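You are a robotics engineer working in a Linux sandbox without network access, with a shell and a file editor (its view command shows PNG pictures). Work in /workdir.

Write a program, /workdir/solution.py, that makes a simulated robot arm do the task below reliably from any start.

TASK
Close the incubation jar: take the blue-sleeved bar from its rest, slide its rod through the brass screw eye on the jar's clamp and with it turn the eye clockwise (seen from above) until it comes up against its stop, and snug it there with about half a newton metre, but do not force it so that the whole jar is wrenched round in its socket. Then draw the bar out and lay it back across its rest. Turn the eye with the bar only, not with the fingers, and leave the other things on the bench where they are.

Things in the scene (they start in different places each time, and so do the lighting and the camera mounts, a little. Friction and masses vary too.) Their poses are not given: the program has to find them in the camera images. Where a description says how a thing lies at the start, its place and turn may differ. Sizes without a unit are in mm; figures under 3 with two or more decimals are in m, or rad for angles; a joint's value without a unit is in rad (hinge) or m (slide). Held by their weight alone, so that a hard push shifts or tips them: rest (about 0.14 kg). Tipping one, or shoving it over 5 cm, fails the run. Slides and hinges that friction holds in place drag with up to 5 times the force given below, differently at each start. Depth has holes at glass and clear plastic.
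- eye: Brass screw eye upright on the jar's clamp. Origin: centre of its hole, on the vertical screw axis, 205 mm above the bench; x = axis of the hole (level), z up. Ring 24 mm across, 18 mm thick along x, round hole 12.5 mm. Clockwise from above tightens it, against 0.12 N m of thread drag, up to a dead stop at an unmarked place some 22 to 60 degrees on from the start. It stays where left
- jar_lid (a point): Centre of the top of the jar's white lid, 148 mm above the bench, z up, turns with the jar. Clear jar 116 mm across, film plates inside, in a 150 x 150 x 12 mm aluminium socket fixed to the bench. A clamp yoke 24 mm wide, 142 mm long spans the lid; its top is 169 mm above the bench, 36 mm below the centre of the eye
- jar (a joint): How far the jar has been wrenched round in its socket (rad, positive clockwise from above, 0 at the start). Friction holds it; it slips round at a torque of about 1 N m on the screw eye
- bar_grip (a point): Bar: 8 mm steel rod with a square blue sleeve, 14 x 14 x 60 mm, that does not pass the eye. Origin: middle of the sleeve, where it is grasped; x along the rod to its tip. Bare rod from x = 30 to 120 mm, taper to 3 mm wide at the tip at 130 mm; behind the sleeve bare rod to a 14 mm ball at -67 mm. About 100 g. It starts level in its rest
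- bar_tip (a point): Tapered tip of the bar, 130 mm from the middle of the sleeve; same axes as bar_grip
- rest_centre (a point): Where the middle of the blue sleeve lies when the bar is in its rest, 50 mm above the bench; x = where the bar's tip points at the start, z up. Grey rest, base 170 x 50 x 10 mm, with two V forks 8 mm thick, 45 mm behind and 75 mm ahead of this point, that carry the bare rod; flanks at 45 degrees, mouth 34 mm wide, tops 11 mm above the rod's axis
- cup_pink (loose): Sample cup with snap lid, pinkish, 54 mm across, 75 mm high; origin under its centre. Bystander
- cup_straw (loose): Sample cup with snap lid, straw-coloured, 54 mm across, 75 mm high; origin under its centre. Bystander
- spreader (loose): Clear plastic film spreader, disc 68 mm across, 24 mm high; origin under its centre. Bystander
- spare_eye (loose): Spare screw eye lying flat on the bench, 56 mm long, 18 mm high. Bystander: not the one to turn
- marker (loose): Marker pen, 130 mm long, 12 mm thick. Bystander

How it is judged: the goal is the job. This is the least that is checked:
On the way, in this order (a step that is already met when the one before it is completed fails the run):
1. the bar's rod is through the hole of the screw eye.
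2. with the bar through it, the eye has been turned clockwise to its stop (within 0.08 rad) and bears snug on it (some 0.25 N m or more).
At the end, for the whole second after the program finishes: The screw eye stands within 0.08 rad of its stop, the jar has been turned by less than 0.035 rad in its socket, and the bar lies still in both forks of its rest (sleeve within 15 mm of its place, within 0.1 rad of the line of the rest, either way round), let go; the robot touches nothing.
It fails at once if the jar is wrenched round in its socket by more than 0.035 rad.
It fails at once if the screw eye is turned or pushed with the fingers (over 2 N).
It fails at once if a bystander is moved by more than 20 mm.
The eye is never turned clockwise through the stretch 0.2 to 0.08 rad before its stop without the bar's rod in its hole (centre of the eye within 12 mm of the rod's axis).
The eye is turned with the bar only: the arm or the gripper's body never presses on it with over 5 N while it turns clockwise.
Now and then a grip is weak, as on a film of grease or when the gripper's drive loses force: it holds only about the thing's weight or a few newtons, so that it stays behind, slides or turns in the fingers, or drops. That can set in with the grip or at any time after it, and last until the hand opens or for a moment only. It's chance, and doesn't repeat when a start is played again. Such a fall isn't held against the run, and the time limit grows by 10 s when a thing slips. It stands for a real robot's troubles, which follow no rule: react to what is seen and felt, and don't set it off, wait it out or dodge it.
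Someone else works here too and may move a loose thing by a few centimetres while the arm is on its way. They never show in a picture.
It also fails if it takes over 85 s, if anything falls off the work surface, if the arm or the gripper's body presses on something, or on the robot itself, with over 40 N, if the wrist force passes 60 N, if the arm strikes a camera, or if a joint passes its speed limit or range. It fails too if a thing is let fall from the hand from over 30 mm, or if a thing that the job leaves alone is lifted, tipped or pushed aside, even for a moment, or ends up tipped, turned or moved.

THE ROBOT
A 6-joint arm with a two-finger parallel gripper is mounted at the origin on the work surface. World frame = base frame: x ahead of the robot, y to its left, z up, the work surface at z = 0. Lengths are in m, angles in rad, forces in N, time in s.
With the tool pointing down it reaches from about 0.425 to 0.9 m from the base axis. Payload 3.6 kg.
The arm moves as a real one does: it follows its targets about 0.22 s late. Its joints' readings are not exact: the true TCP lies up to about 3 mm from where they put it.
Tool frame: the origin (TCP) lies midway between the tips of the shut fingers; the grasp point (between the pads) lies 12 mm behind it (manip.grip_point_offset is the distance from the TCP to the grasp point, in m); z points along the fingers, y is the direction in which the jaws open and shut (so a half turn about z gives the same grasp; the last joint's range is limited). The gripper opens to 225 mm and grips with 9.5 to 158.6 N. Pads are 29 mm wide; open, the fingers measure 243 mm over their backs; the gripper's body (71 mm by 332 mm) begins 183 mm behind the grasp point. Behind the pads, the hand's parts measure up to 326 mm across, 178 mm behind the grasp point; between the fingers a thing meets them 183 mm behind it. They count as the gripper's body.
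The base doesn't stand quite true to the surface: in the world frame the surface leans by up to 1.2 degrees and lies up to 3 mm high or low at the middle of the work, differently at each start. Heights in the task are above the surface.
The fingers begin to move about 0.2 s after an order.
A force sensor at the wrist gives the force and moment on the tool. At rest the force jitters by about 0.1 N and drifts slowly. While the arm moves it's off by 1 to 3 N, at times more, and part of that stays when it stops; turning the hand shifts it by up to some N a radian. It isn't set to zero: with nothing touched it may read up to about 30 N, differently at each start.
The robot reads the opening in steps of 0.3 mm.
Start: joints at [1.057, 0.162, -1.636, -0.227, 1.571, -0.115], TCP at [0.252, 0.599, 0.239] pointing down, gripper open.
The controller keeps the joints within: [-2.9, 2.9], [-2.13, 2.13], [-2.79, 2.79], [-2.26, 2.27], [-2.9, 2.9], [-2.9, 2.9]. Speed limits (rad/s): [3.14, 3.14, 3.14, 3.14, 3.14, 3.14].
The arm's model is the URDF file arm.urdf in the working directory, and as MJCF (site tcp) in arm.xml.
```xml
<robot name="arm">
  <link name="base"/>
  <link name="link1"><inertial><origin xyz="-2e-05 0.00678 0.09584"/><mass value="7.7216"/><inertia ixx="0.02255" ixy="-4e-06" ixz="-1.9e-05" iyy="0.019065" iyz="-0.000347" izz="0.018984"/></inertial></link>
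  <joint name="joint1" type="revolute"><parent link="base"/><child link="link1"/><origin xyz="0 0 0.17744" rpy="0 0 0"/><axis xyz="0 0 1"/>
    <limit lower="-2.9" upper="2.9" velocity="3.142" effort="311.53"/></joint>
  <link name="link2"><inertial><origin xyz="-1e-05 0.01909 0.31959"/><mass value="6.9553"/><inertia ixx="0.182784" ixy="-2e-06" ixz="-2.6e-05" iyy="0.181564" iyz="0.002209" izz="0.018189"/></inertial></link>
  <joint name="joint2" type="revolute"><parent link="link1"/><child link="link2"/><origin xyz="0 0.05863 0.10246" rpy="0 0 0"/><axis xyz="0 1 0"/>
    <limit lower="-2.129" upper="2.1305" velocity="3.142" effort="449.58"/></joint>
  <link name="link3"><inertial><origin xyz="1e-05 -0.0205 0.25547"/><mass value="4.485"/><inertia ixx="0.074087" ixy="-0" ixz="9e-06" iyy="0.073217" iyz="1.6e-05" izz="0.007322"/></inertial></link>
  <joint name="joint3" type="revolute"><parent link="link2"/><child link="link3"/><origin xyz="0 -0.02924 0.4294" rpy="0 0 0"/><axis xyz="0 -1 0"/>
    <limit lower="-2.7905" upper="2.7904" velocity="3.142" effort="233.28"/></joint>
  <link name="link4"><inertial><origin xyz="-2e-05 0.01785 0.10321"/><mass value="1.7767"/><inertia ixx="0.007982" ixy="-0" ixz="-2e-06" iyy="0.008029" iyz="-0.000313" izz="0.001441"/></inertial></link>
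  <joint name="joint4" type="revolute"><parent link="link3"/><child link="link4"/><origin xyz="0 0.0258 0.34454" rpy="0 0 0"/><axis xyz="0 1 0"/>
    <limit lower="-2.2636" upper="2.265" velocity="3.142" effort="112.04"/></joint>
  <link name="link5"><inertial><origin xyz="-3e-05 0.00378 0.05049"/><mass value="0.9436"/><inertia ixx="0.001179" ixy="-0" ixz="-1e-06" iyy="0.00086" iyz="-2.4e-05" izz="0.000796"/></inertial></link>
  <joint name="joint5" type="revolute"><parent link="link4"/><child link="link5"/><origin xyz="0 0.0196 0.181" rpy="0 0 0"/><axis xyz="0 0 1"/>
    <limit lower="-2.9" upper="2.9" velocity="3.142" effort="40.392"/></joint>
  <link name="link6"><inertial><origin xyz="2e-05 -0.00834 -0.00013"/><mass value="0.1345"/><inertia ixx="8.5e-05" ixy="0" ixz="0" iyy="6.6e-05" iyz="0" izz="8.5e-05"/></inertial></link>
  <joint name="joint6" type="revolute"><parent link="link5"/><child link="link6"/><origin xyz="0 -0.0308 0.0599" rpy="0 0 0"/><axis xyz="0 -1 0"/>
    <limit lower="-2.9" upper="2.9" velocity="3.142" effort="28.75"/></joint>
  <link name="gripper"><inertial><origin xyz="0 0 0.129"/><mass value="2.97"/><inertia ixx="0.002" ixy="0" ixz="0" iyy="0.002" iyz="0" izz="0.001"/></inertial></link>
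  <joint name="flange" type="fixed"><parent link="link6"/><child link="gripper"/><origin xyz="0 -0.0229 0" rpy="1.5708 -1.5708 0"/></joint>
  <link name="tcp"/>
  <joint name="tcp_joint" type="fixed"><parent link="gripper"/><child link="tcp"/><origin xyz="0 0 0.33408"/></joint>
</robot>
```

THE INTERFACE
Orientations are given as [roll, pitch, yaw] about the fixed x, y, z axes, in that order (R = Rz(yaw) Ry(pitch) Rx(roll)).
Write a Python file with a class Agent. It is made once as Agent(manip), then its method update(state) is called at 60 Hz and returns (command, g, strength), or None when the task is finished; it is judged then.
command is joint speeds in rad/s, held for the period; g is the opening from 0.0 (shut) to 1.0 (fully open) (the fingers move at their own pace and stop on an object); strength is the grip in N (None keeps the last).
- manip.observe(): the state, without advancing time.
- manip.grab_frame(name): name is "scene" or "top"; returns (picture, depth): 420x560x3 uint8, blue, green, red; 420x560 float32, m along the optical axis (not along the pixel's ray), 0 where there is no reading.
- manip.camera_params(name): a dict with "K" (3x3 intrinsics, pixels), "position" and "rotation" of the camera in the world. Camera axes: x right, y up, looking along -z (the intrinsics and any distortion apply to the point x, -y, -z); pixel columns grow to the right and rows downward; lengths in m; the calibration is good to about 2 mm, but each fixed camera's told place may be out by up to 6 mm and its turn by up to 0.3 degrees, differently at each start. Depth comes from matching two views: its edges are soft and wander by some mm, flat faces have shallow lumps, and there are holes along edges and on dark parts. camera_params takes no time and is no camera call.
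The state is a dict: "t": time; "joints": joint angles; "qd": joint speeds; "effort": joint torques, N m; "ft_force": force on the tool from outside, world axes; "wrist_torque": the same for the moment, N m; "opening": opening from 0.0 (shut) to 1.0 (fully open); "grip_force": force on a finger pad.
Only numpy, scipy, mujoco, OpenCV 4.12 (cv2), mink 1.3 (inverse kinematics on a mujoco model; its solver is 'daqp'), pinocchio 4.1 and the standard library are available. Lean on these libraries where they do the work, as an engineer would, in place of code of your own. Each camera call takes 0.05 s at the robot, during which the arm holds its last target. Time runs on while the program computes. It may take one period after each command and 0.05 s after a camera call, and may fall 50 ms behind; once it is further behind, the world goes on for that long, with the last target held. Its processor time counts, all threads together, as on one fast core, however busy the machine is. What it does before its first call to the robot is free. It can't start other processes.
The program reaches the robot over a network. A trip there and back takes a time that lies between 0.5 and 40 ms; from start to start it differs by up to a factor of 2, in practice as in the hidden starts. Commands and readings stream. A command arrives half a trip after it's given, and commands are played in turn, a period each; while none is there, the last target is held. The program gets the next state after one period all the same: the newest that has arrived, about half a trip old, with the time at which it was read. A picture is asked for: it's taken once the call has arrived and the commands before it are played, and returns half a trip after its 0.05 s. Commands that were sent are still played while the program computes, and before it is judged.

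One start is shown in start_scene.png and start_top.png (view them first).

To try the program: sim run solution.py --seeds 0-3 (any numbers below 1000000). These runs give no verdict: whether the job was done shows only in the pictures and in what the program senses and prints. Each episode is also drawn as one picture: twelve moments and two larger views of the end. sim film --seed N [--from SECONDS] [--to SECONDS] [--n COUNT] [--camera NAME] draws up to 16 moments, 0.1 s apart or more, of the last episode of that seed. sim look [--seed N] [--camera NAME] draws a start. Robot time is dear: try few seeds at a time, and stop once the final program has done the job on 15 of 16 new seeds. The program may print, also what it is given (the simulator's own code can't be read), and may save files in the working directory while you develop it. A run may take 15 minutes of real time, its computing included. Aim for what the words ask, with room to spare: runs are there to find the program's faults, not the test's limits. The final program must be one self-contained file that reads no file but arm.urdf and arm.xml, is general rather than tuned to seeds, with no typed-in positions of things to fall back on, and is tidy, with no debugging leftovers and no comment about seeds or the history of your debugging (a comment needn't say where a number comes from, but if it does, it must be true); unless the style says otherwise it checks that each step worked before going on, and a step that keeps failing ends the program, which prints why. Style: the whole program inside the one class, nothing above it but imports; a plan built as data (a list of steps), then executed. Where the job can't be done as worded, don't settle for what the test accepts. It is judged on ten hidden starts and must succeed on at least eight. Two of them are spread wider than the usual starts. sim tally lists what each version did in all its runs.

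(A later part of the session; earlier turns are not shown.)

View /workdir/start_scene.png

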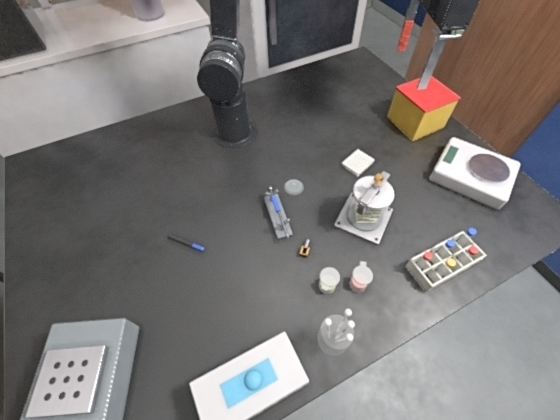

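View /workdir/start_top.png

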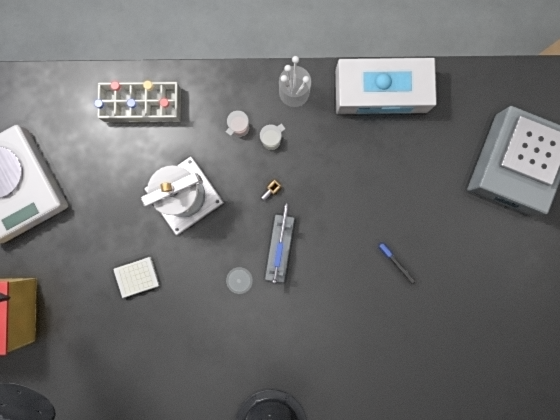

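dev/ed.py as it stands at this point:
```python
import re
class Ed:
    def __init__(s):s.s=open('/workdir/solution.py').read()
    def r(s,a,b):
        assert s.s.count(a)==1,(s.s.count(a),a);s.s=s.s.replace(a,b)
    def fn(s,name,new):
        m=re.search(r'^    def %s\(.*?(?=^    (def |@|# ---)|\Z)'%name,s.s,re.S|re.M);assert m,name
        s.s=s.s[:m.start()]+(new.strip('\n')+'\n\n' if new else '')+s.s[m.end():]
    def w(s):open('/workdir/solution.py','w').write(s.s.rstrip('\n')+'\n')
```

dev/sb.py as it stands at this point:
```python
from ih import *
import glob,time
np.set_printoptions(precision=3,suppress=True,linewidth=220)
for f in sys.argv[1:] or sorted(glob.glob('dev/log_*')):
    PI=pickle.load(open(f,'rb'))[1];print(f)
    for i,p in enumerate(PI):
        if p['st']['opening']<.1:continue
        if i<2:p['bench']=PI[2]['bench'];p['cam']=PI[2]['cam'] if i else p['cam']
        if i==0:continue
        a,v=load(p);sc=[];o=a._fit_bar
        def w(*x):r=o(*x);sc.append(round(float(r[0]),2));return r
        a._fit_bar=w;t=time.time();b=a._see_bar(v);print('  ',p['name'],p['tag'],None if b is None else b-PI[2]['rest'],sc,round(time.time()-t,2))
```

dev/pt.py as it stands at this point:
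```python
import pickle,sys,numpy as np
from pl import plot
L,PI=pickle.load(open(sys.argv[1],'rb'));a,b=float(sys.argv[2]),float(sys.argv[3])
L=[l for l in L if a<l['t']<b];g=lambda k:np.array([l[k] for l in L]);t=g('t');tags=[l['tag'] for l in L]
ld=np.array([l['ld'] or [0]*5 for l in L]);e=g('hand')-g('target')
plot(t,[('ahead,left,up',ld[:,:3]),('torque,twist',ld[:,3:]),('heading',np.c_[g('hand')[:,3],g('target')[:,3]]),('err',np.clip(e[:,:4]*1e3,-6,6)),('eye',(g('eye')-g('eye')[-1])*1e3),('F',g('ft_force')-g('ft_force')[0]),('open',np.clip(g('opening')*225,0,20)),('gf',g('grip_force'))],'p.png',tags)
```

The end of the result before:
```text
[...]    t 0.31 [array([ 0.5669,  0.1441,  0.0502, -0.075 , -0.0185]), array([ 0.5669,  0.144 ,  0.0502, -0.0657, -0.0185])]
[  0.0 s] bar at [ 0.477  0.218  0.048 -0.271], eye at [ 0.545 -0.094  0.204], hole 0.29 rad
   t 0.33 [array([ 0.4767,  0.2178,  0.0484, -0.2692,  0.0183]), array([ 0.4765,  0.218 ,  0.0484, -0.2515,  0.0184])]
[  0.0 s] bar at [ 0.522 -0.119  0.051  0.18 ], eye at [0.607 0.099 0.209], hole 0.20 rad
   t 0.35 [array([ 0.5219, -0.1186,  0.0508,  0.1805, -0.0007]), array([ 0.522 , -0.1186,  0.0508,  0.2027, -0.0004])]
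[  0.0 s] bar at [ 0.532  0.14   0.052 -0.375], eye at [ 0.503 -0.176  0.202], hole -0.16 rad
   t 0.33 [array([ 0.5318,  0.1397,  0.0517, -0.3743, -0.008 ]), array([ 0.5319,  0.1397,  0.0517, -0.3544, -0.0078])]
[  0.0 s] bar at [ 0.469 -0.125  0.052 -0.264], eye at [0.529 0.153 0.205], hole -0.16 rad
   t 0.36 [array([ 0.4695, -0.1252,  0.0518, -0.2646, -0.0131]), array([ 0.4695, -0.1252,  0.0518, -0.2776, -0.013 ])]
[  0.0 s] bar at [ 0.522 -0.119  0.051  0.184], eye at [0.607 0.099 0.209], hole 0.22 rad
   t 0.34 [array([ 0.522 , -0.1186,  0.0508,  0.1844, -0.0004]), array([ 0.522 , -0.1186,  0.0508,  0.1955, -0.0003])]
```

```bash
cd /workdir/dev; cat > e7.py <<'E'
from ed import Ed
e=Ed()
e.r("scores = front ** 0.7 * tail ** 0.3","scores = front * (0.7 + 0.3 * tail)")
e.r("best_score, best = 0.45, None","best_score, best = 0.48, None")
e.r("np.r_[-0.04 * towards / np.linalg.norm(towards), 0.05]","np.r_[-0.055 * towards / np.linalg.norm(towards), 0.07]")
e.r("self.target[:2]) > 0.07 or","self.target[:2]) > 0.09 or")
e.w()
E
python e7.py; python sb.py | grep -c None
cat > fault.sh <<'E'
# name seed tag delay
cd /workdir; (cat solution.py dev/tail.py; cat <<F
    def hook(s,r):
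        t=s.state['t']
        if s.log[-1]['tag'].startswith('$3') and not hasattr(s,'t0'):s.t0=t+$4
        if hasattr(s,'t0') and s.t0<t<s.t0+${5:-0.3}:return r[0],${6:-0.09},r[2]
        return r
F
) > dev/run_$1.py; sim run dev/run_$1.py --seeds $2 > dev/out_$1.txt 2>&1
E
bash fault.sh a 13 _feel 1.0 & bash fault.sh b 14 _feel 3.5 & bash fault.sh c 15 _turn 3 & bash fault.sh d 16 _lay 1.0 & wait; cat out_[abcd].txt
```

```text
4
seed 13: ran (39.96 s, 0.38 s of it while the program computed)
  peaks (forces smoothed over 0.04 s; joint_speed as a share of its limit): {'wrist_N': 27.89, 'joint_speed': 0.53}
  printed:
    [  0.0 s] bar at [ 0.599  0.102  0.051 -0.399], eye at [ 0.569 -0.074  0.205], hole 0.20 rad
    [  5.8 s] cameras shifted by [-5.1 -2.5] mm
    [  9.2 s]    inhand _pick [  0.   0. -35.]
    [ 10.4 s] feel failed: the jaws stand 15.0 mm apart
    [ 10.4 s] while recovering: the jaws stand 17.5 mm apart
    [ 10.5 s] while recovering: the jaws stand 19.2 mm apart
    [ 10.8 s] while recovering: the jaws stand 12.0 mm apart
    [ 10.8 s] feel failed: the jaws stand 9.7 mm apart
    [ 10.8 s] while recovering: the jaws stand 5.6 mm apart
    [ 10.9 s] while recovering: the jaws stand 2.8 mm apart
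    [ 12.1 s] bar found at [ 0.567  0.061  0.008 -0.177 -0.008]
    [ 16.9 s] pick failed: the jaws closed to 0.6 mm, not on the sleeve
    [ 21.0 s] bar found at [ 0.581  0.087  0.008 -0.353 -0.009]
    [ 26.8 s] pick failed: the jaws closed to 11.1 mm, not on the sleeve
    [ 27.9 s] bar found at [ 0.579  0.088  0.008 -0.343 -0.009]
    [ 32.2 s] pick failed: the jaws closed to 9.5 mm, not on the sleeve
    [ 33.4 s] bar found at [ 0.585  0.087  0.008 -0.395 -0.009]
    [ 37.6 s] pick failed: the jaws closed to 11.1 mm, not on the sleeve
    [ 38.6 s] giving up: pick failed 4 times, last because the jaws closed to 11.1 mm, not on the sleeve
    /workdir/dev/log_224086827.pkl
seed 13 drawn, picture: /workdir/pics/film_27_13.png
1 run
seed 14: ran (62.34 s, 0.41 s of it while the program computed)
  peaks (forces smoothed over 0.04 s; joint_speed as a share of its limit): {'wrist_N': 9.69, 'joint_speed': 0.58}
  printed:
    [  0.0 s] bar at [0.515 0.232 0.048 0.17 ], eye at [ 0.487 -0.117  0.205], hole 0.38 rad
    [  5.6 s] cameras shifted by [ 3.7 -3.9] mm
    [  9.0 s]    inhand _pick [ -3.   0. -35.]
    [ 11.8 s]    inhand _feel_for_eye [ -3.   0. -35.]
    [ 12.7 s] feel failed: the jaws stand 15.0 mm apart
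    [ 12.8 s] while recovering: the jaws stand 17.5 mm apart
    [ 12.8 s] while recovering: the jaws stand 19.2 mm apart
    [ 13.1 s] while recovering: the jaws stand 12.0 mm apart
    [ 13.1 s] feel failed: the jaws stand 9.7 mm apart
    [ 13.1 s] while recovering: the jaws stand 5.6 mm apart
    [ 13.2 s] while recovering: the jaws stand 2.8 mm apart
    [ 17.0 s] bar found at [ 0.302 -0.19   0.01   0.455  0.059]
    [ 24.4 s] pick failed: the jaws closed to 0.6 mm, not on the sleeve
    [ 28.9 s] bar found at [ 0.303 -0.191  0.01   0.448  0.061]
    [ 36.3 s] pick failed: the jaws closed to 0.6 mm, not on the sleeve
    [ 40.8 s] bar found at [ 0.304 -0.191  0.011  0.424  0.061]
    [ 48.2 s] pick failed: the jaws closed to 0.6 mm, not on the sleeve
    [ 52.7 s] bar found at [ 0.305 -0.192  0.01   0.419  0.058]
    [ 59.9 s] pick failed: the jaws closed to 0.6 mm, not on the sleeve
    [ 60.9 s] giving up: pick failed 4 times, last because the jaws closed to 0.6 mm, not on the sleeve
    /workdir/dev/log_224095906.pkl
seed 14 drawn, picture: /workdir/pics/film_28_14.png
1 run
seed 15: ran (56.78 s, 0.42 s of it while the program computed)
  peaks (forces smoothed over 0.04 s; joint_speed as a share of its limit): {'wrist_N': 12.09, 'joint_speed': 0.45}
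  printed:
    [  0.0 s] bar at [ 0.531 -0.208  0.045 -0.123], eye at [0.487 0.213 0.208], hole -0.24 rad
    [  7.8 s] cameras shifted by [-0.6 -1.3] mm
    [ 11.2 s]    inhand _pick [-3.  0.  0.]
    [ 14.2 s]    inhand _feel_for_eye [ -5.   1. -35.]
    [ 21.2 s] ring felt 25.5 mm wide, 0.4 mm left of and -0.7 mm above where it was expected
    [ 26.0 s]    inhand _thread [0. 4. 0.]
    [ 26.0 s] the rod is through the eye
    [ 29.3 s] turn failed: the jaws stand 15.9 mm apart
    [ 29.3 s] while recovering: the jaws stand 18.1 mm apart
    [ 29.4 s] while recovering: the jaws stand 19.8 mm apart
    [ 29.6 s]    inhand _recover [  1.  -1. 140.]
    [ 32.2 s] bar found at [ 0.415  0.246  0.186 -0.438  0.32 ]
    [ 43.9 s] snug at 0.50 N m, against a thread drag of 0.07 N m
    [ 47.8 s]    inhand _withdraw [-10. -14. -35.]
    [ 51.2 s]    inhand _lay_in_rest [ -3.  -0. -70.]
    [ 55.3 s] done: the eye is snug and the bar is back in its rest
    /workdir/dev/log_224105712.pkl
seed 15 drawn, picture: /workdir/pics/film_29_15.png
1 run
seed 16: stopped at 43.41 s: the force at the wrist passed 60 N (43.41 s, 0.34 s of it while the program computed)
  peaks (forces smoothed over 0.04 s; joint_speed as a share of its limit): {'wrist_N': 62.43, 'joint_speed': 0.45}
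  printed:
    [  0.0 s] bar at [0.461 0.262 0.049 0.28 ], eye at [ 0.44  -0.079  0.207], hole 0.05 rad
    [  6.0 s] cameras shifted by [3.2 1.4] mm
    [  9.3 s]    inhand _pick [-5. -5. 35.]
    [ 12.1 s]    inhand _feel_for_eye [ -3.   0. -35.]
    [ 19.1 s] ring felt 25.4 mm wide, -1.2 mm left of and 0.8 mm above where it was expected
    [ 24.0 s]    inhand _thread [ 0. -0. 35.]
    [ 24.0 s] the rod is through the eye
    [ 32.1 s] snug at 0.53 N m, against a thread drag of 0.16 N m
    [ 37.0 s]    inhand _withdraw [ -12.    2. -105.]
    [ 38.2 s] lay failed: the jaws stand 15.9 mm apart
    [ 38.2 s] while recovering: the jaws stand 18.1 mm apart
    [ 38.3 s] while recovering: the jaws stand 19.8 mm apart
    [ 38.6 s] while recovering: the jaws stand 10.8 mm apart
    [ 38.6 s] lay failed: the jaws stand 8.9 mm apart
    [ 38.6 s] while recovering: the jaws stand 6.7 mm apart
    [ 38.6 s] while recovering: the jaws stand 3.3 mm apart
    [ 39.8 s] bar found at [ 0.407  0.269  0.019 -0.047 -0.003]
    [ 43.4 s] pick failed: something is in the way
seed 16 drawn, picture: /workdir/pics/film_26_16.png
1 run
```

```bash
cd /workdir/dev; python pt.py log_224086827.pkl 12 28; cd ..; sim film --seed 16 --from 38 --to 43.4 --n 8;  sim film --seed 13 --from 10 --to 27 --n 12
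```

View /workdir/dev/p.png

View /workdir/pics/film_26_16.png

View /workdir/pics/film_27_13.png

View /workdir/pics/film_28_14.png

```text
picture: /workdir/pics/part_1_16.png
picture: /workdir/pics/part_2_13.png
```

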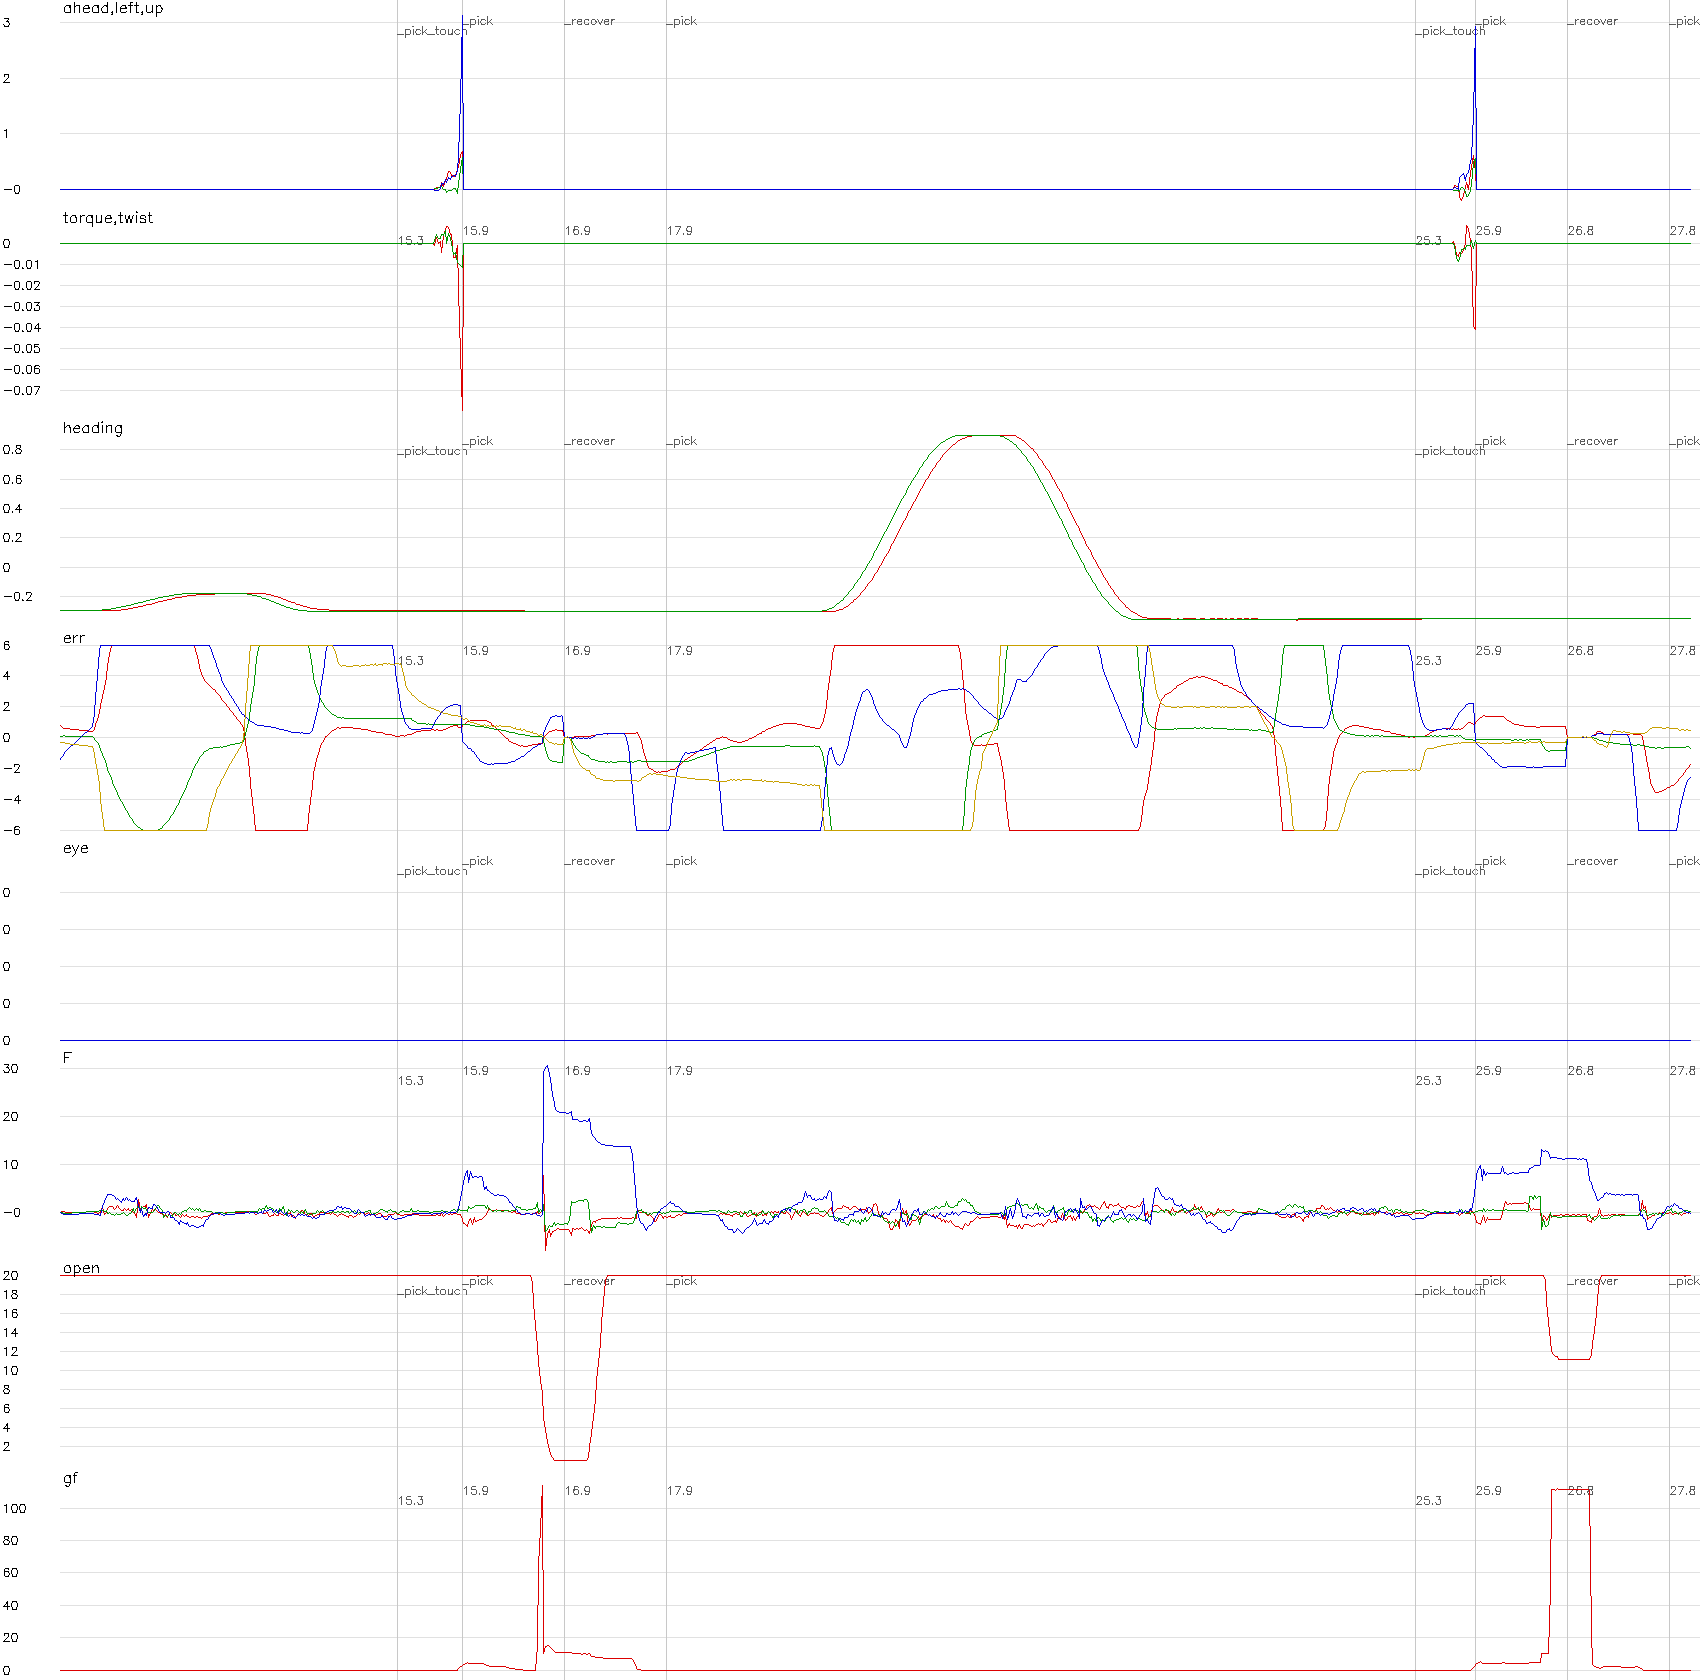

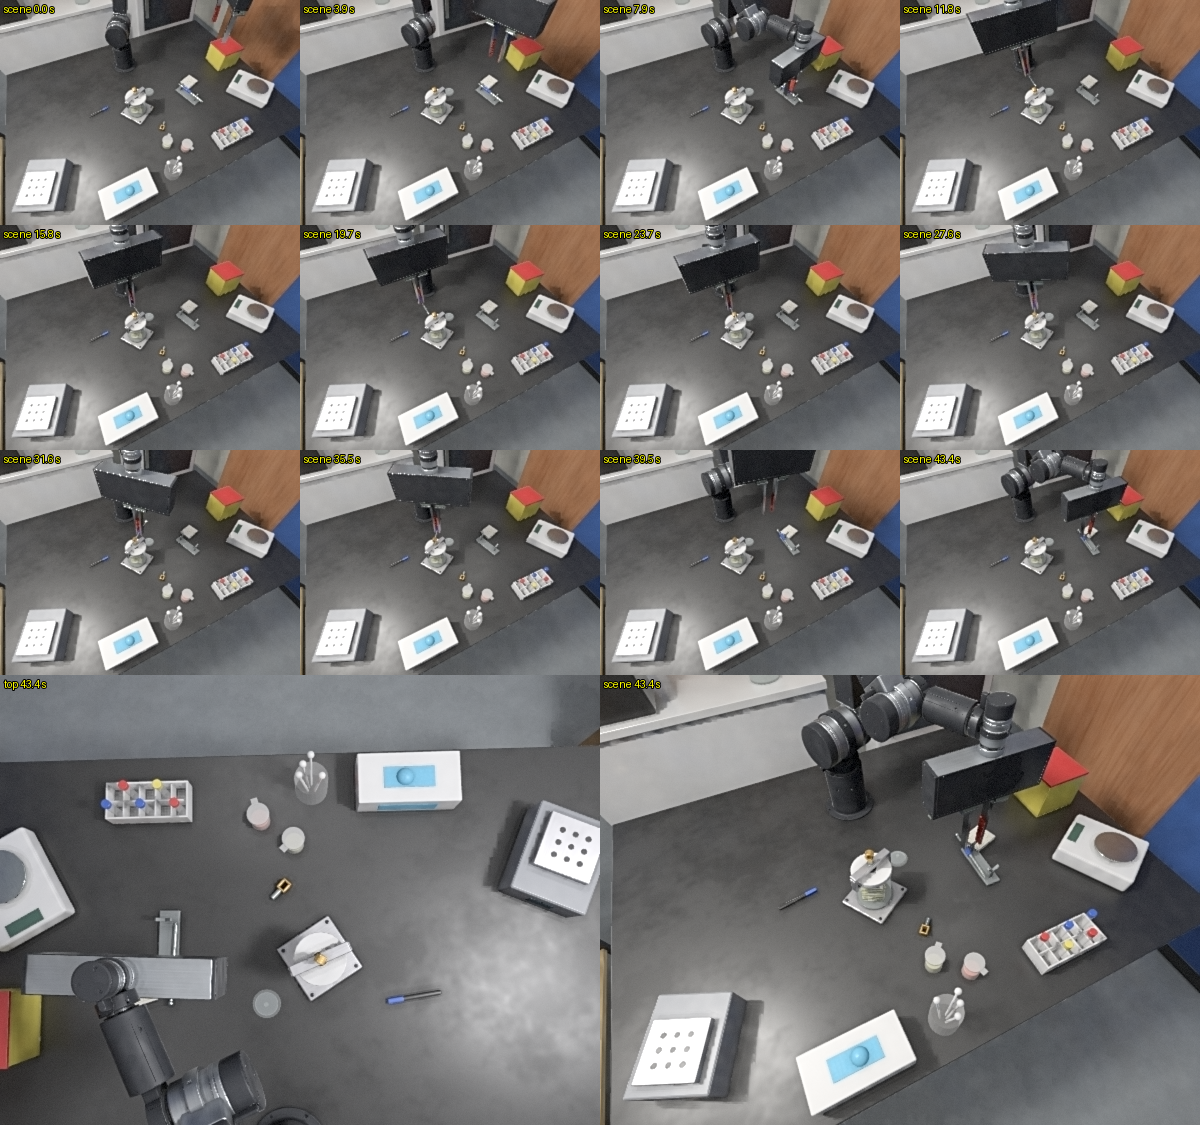

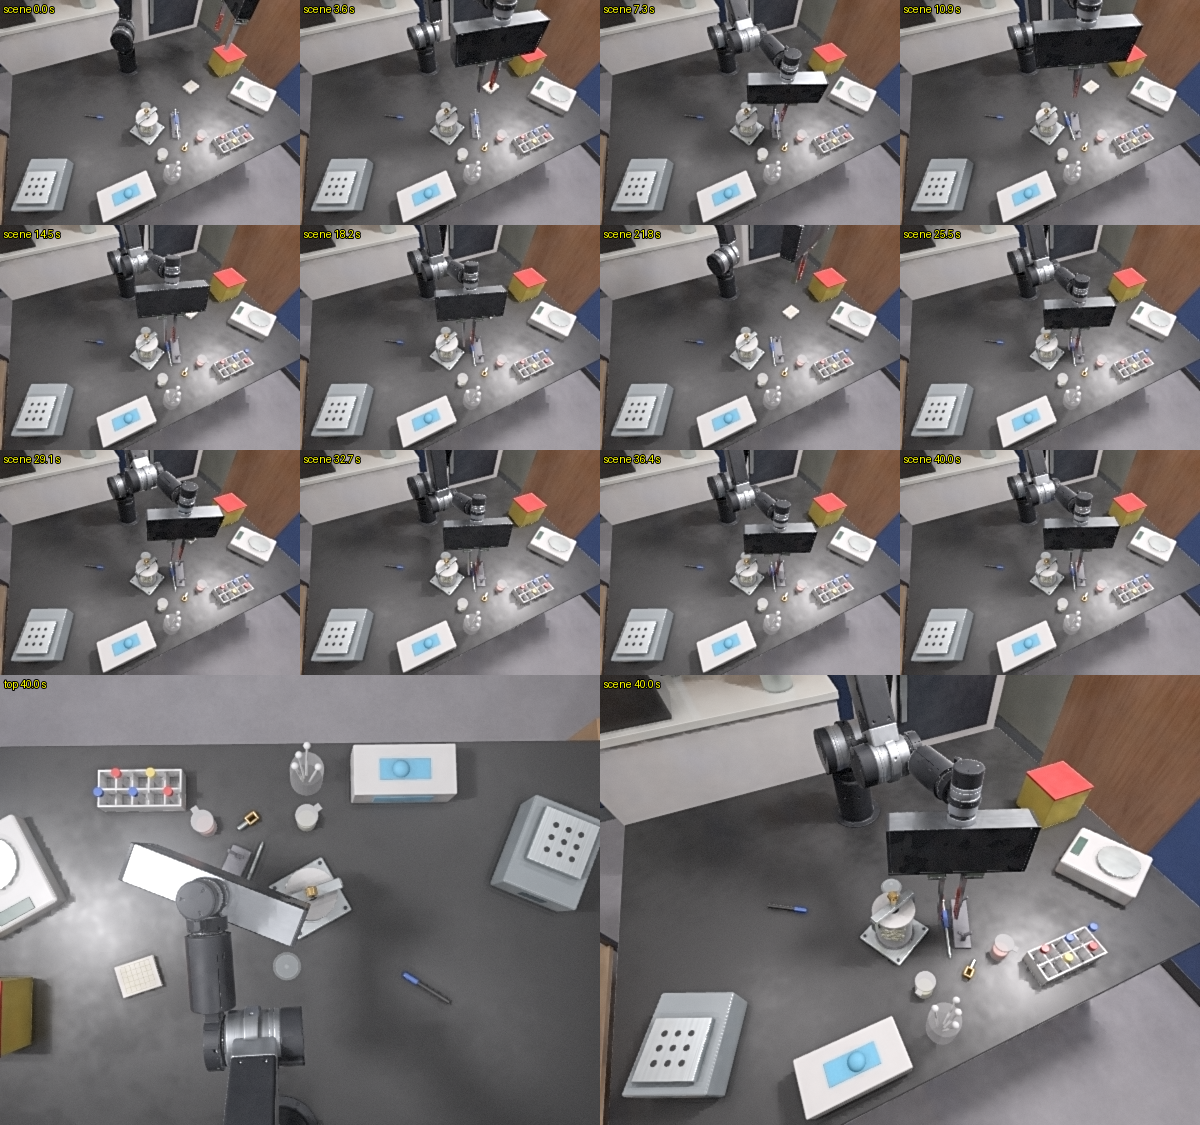

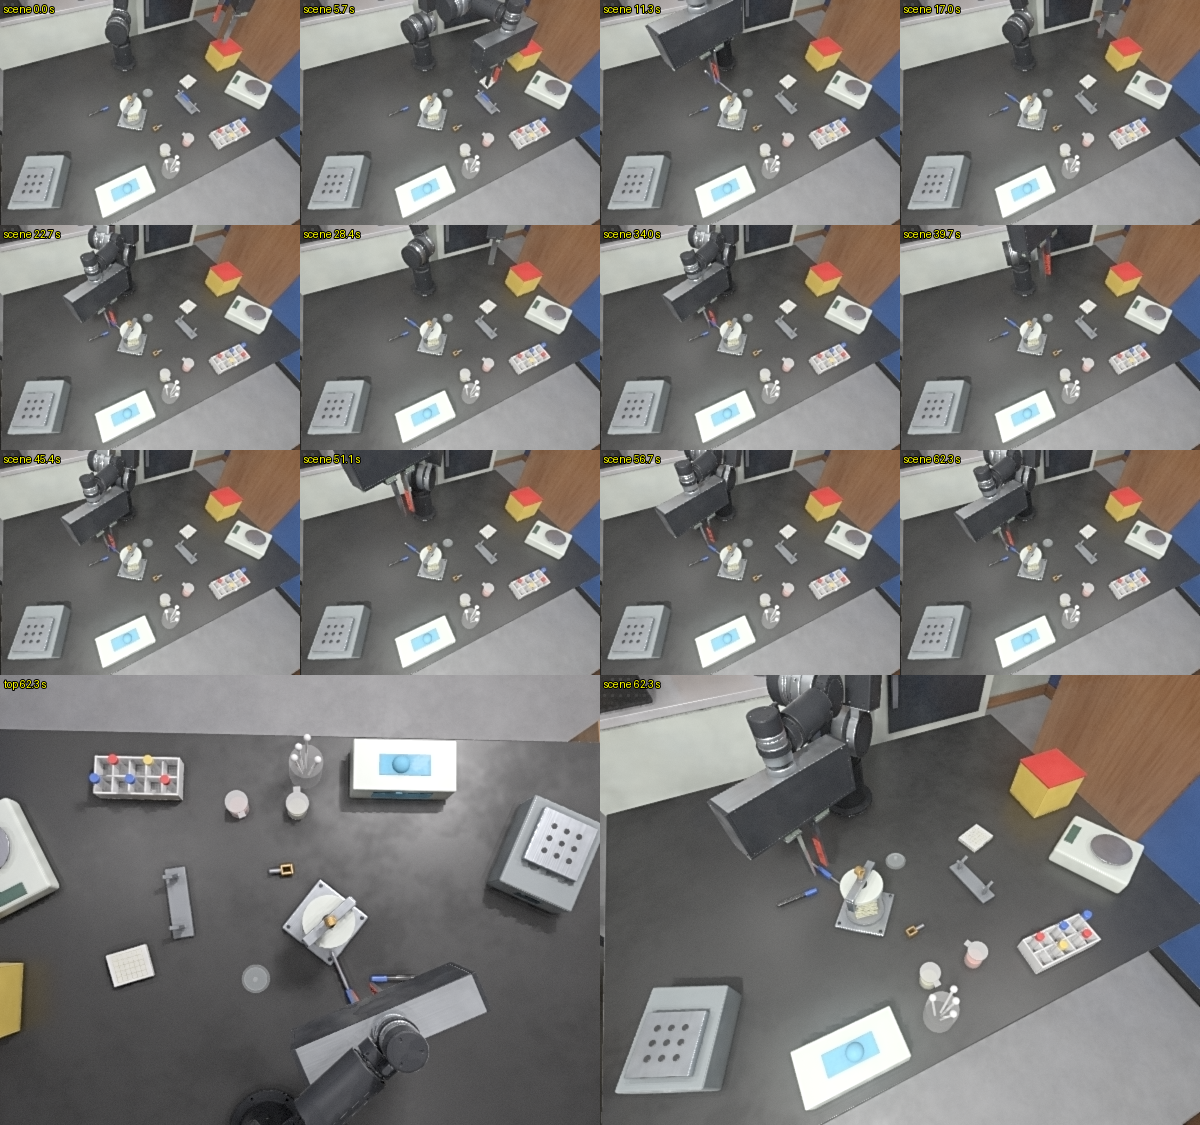

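```bash
cd /workdir/dev; cat > reach.py <<'E'
import mujoco,mink,numpy as np
from scipy.spatial.transform import Rotation as Ro
m=mujoco.MjModel.from_xml_path('../arm.xml');c=mink.Configuration(m);T=mink.FrameTask('tcp','site',1.,1.)
for pitch in(0,-.3):
  for z in(0.0,.035,.08,.12,.16,.19,.255):
    o=[]
    for r in np.arange(.22,.46,.02):
        c.update([0,.16,-1.63,-.22,1.57,0]);T.set_target(mink.SE3.from_rotation_and_translation(mink.SO3.from_matrix((Ro.from_euler('y',-pitch)*Ro.from_euler('x',np.pi)).as_matrix()),np.array([r,0,z])))
        for i in range(60):c.integrate_inplace(.5*mink.solve_ik(c,[T],1,'daqp',1e-6),1)
        o.append('%.2f:%s'%(r,'%.2f,%.2f'%(c.q[2],c.q[3]) if np.linalg.norm(T.compute_error(c))<1e-4 else '---------- '))
    print(pitch,z,' '.join(o))
E
python reach.py
```

```text
0 0.0 0.22:----------  0.24:----------  0.26:----------  0.28:----------  0.30:----------  0.32:----------  0.34:----------  0.36:----------  0.38:-2.76,-1.20 0.40:-2.71,-1.20 0.42:-2.66,-1.19 0.44:-2.61,-1.17
0 0.035 0.22:----------  0.24:----------  0.26:----------  0.28:----------  0.30:----------  0.32:-2.79,-0.83 0.34:-2.76,-0.89 0.36:-2.72,-0.93 0.38:-2.68,-0.95 0.40:-2.64,-0.97 0.42:-2.60,-0.98 0.44:-2.55,-0.98
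0 0.08 0.22:-2.69,-0.04 0.24:-2.70,-0.17 0.26:-2.70,-0.28 0.28:-2.70,-0.38 0.30:-2.68,-0.47 0.32:-2.66,-0.54 0.34:-2.64,-0.60 0.36:-2.61,-0.65 0.38:-2.58,-0.69 0.40:-2.54,-0.72 0.42:-2.51,-0.75 0.44:-2.46,-0.76
0 0.12 0.22:-2.58,0.07 0.24:-2.58,-0.03 0.26:-2.58,-0.12 0.28:-2.58,-0.21 0.30:-2.57,-0.28 0.32:-2.55,-0.35 0.34:-2.53,-0.41 0.36:-2.51,-0.46 0.38:-2.48,-0.50 0.40:-2.45,-0.54 0.42:-2.42,-0.57 0.44:-2.38,-0.59
0 0.16 0.22:-2.46,0.17 0.24:-2.47,0.08 0.26:-2.47,0.00 0.28:-2.46,-0.07 0.30:-2.46,-0.14 0.32:-2.44,-0.20 0.34:-2.42,-0.25 0.36:-2.40,-0.30 0.38:-2.38,-0.34 0.40:-2.35,-0.38 0.42:-2.32,-0.41 0.44:-2.29,-0.43
0 0.19 0.22:-2.38,0.23 0.24:-2.38,0.16 0.26:-2.38,0.09 0.28:-2.38,0.02 0.30:-2.37,-0.04 0.32:-2.36,-0.10 0.34:-2.34,-0.15 0.36:-2.32,-0.19 0.38:-2.30,-0.24 0.40:-2.27,-0.27 0.42:-2.24,-0.30 0.44:-2.21,-0.33
0 0.255 0.22:-2.18,0.36 0.24:-2.19,0.30 0.26:-2.19,0.24 0.28:-2.19,0.19 0.30:-2.18,0.14 0.32:-2.17,0.09 0.34:-2.15,0.05 0.36:-2.14,0.01 0.38:-2.12,-0.03 0.40:-2.10,-0.06 0.42:-2.07,-0.09 0.44:-2.04,-0.12
-0.3 0.0 0.22:-2.71,-0.49 0.24:-2.67,-0.53 0.26:-2.63,-0.56 0.28:-2.59,-0.58 0.30:-2.55,-0.59 0.32:-2.51,-0.60 0.34:-2.46,-0.60 0.36:-2.41,-0.59 0.38:-2.36,-0.59 0.40:-2.31,-0.58 0.42:-2.26,-0.57 0.44:-2.20,-0.55
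-0.3 0.035 0.22:-2.62,-0.29 0.24:-2.59,-0.33 0.26:-2.55,-0.37 0.28:-2.52,-0.40 0.30:-2.48,-0.42 0.32:-2.44,-0.43 0.34:-2.40,-0.44 0.36:-2.35,-0.45 0.38:-2.30,-0.45 0.40:-2.25,-0.44 0.42:-2.20,-0.44 0.44:-2.15,-0.43
-0.3 0.08 0.22:-2.50,-0.08 0.24:-2.47,-0.13 0.26:-2.44,-0.17 0.28:-2.41,-0.20 0.30:-2.38,-0.22 0.32:-2.34,-0.24 0.34:-2.30,-0.26 0.36:-2.26,-0.27 0.38:-2.22,-0.28 0.40:-2.17,-0.28 0.42:-2.12,-0.28 0.44:-2.08,-0.28
-0.3 0.12 0.22:-2.39,0.07 0.24:-2.37,0.03 0.26:-2.34,-0.01 0.28:-2.31,-0.04 0.30:-2.28,-0.07 0.32:-2.25,-0.10 0.34:-2.21,-0.11 0.36:-2.17,-0.13 0.38:-2.13,-0.14 0.40:-2.09,-0.14 0.42:-2.04,-0.15 0.44:-2.00,-0.15
-0.3 0.16 0.22:-2.27,0.20 0.24:-2.26,0.16 0.26:-2.23,0.13 0.28:-2.21,0.09 0.30:-2.18,0.07 0.32:-2.15,0.04 0.34:-2.11,0.02 0.36:-2.08,0.01 0.38:-2.04,-0.01 0.40:-2.00,-0.01 0.42:-1.95,-0.02 0.44:-1.91,-0.02
-0.3 0.19 0.22:-2.19,0.29 0.24:-2.17,0.25 0.26:-2.15,0.22 0.28:-2.12,0.19 0.30:-2.10,0.16 0.32:-2.07,0.14 0.34:-2.03,0.12 0.36:-2.00,0.10 0.38:-1.96,0.09 0.40:-1.92,0.08 0.42:-1.88,0.07 0.44:-1.84,0.07
-0.3 0.255 0.22:-1.99,0.47 0.24:-1.98,0.44 0.26:-1.96,0.41 0.28:-1.94,0.38 0.30:-1.91,0.35 0.32:-1.88,0.33 0.34:-1.85,0.31 0.36:-1.82,0.30 0.38:-1.79,0.28 0.40:-1.75,0.27 0.42:-1.71,0.27 0.44:-1.67,0.26
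```

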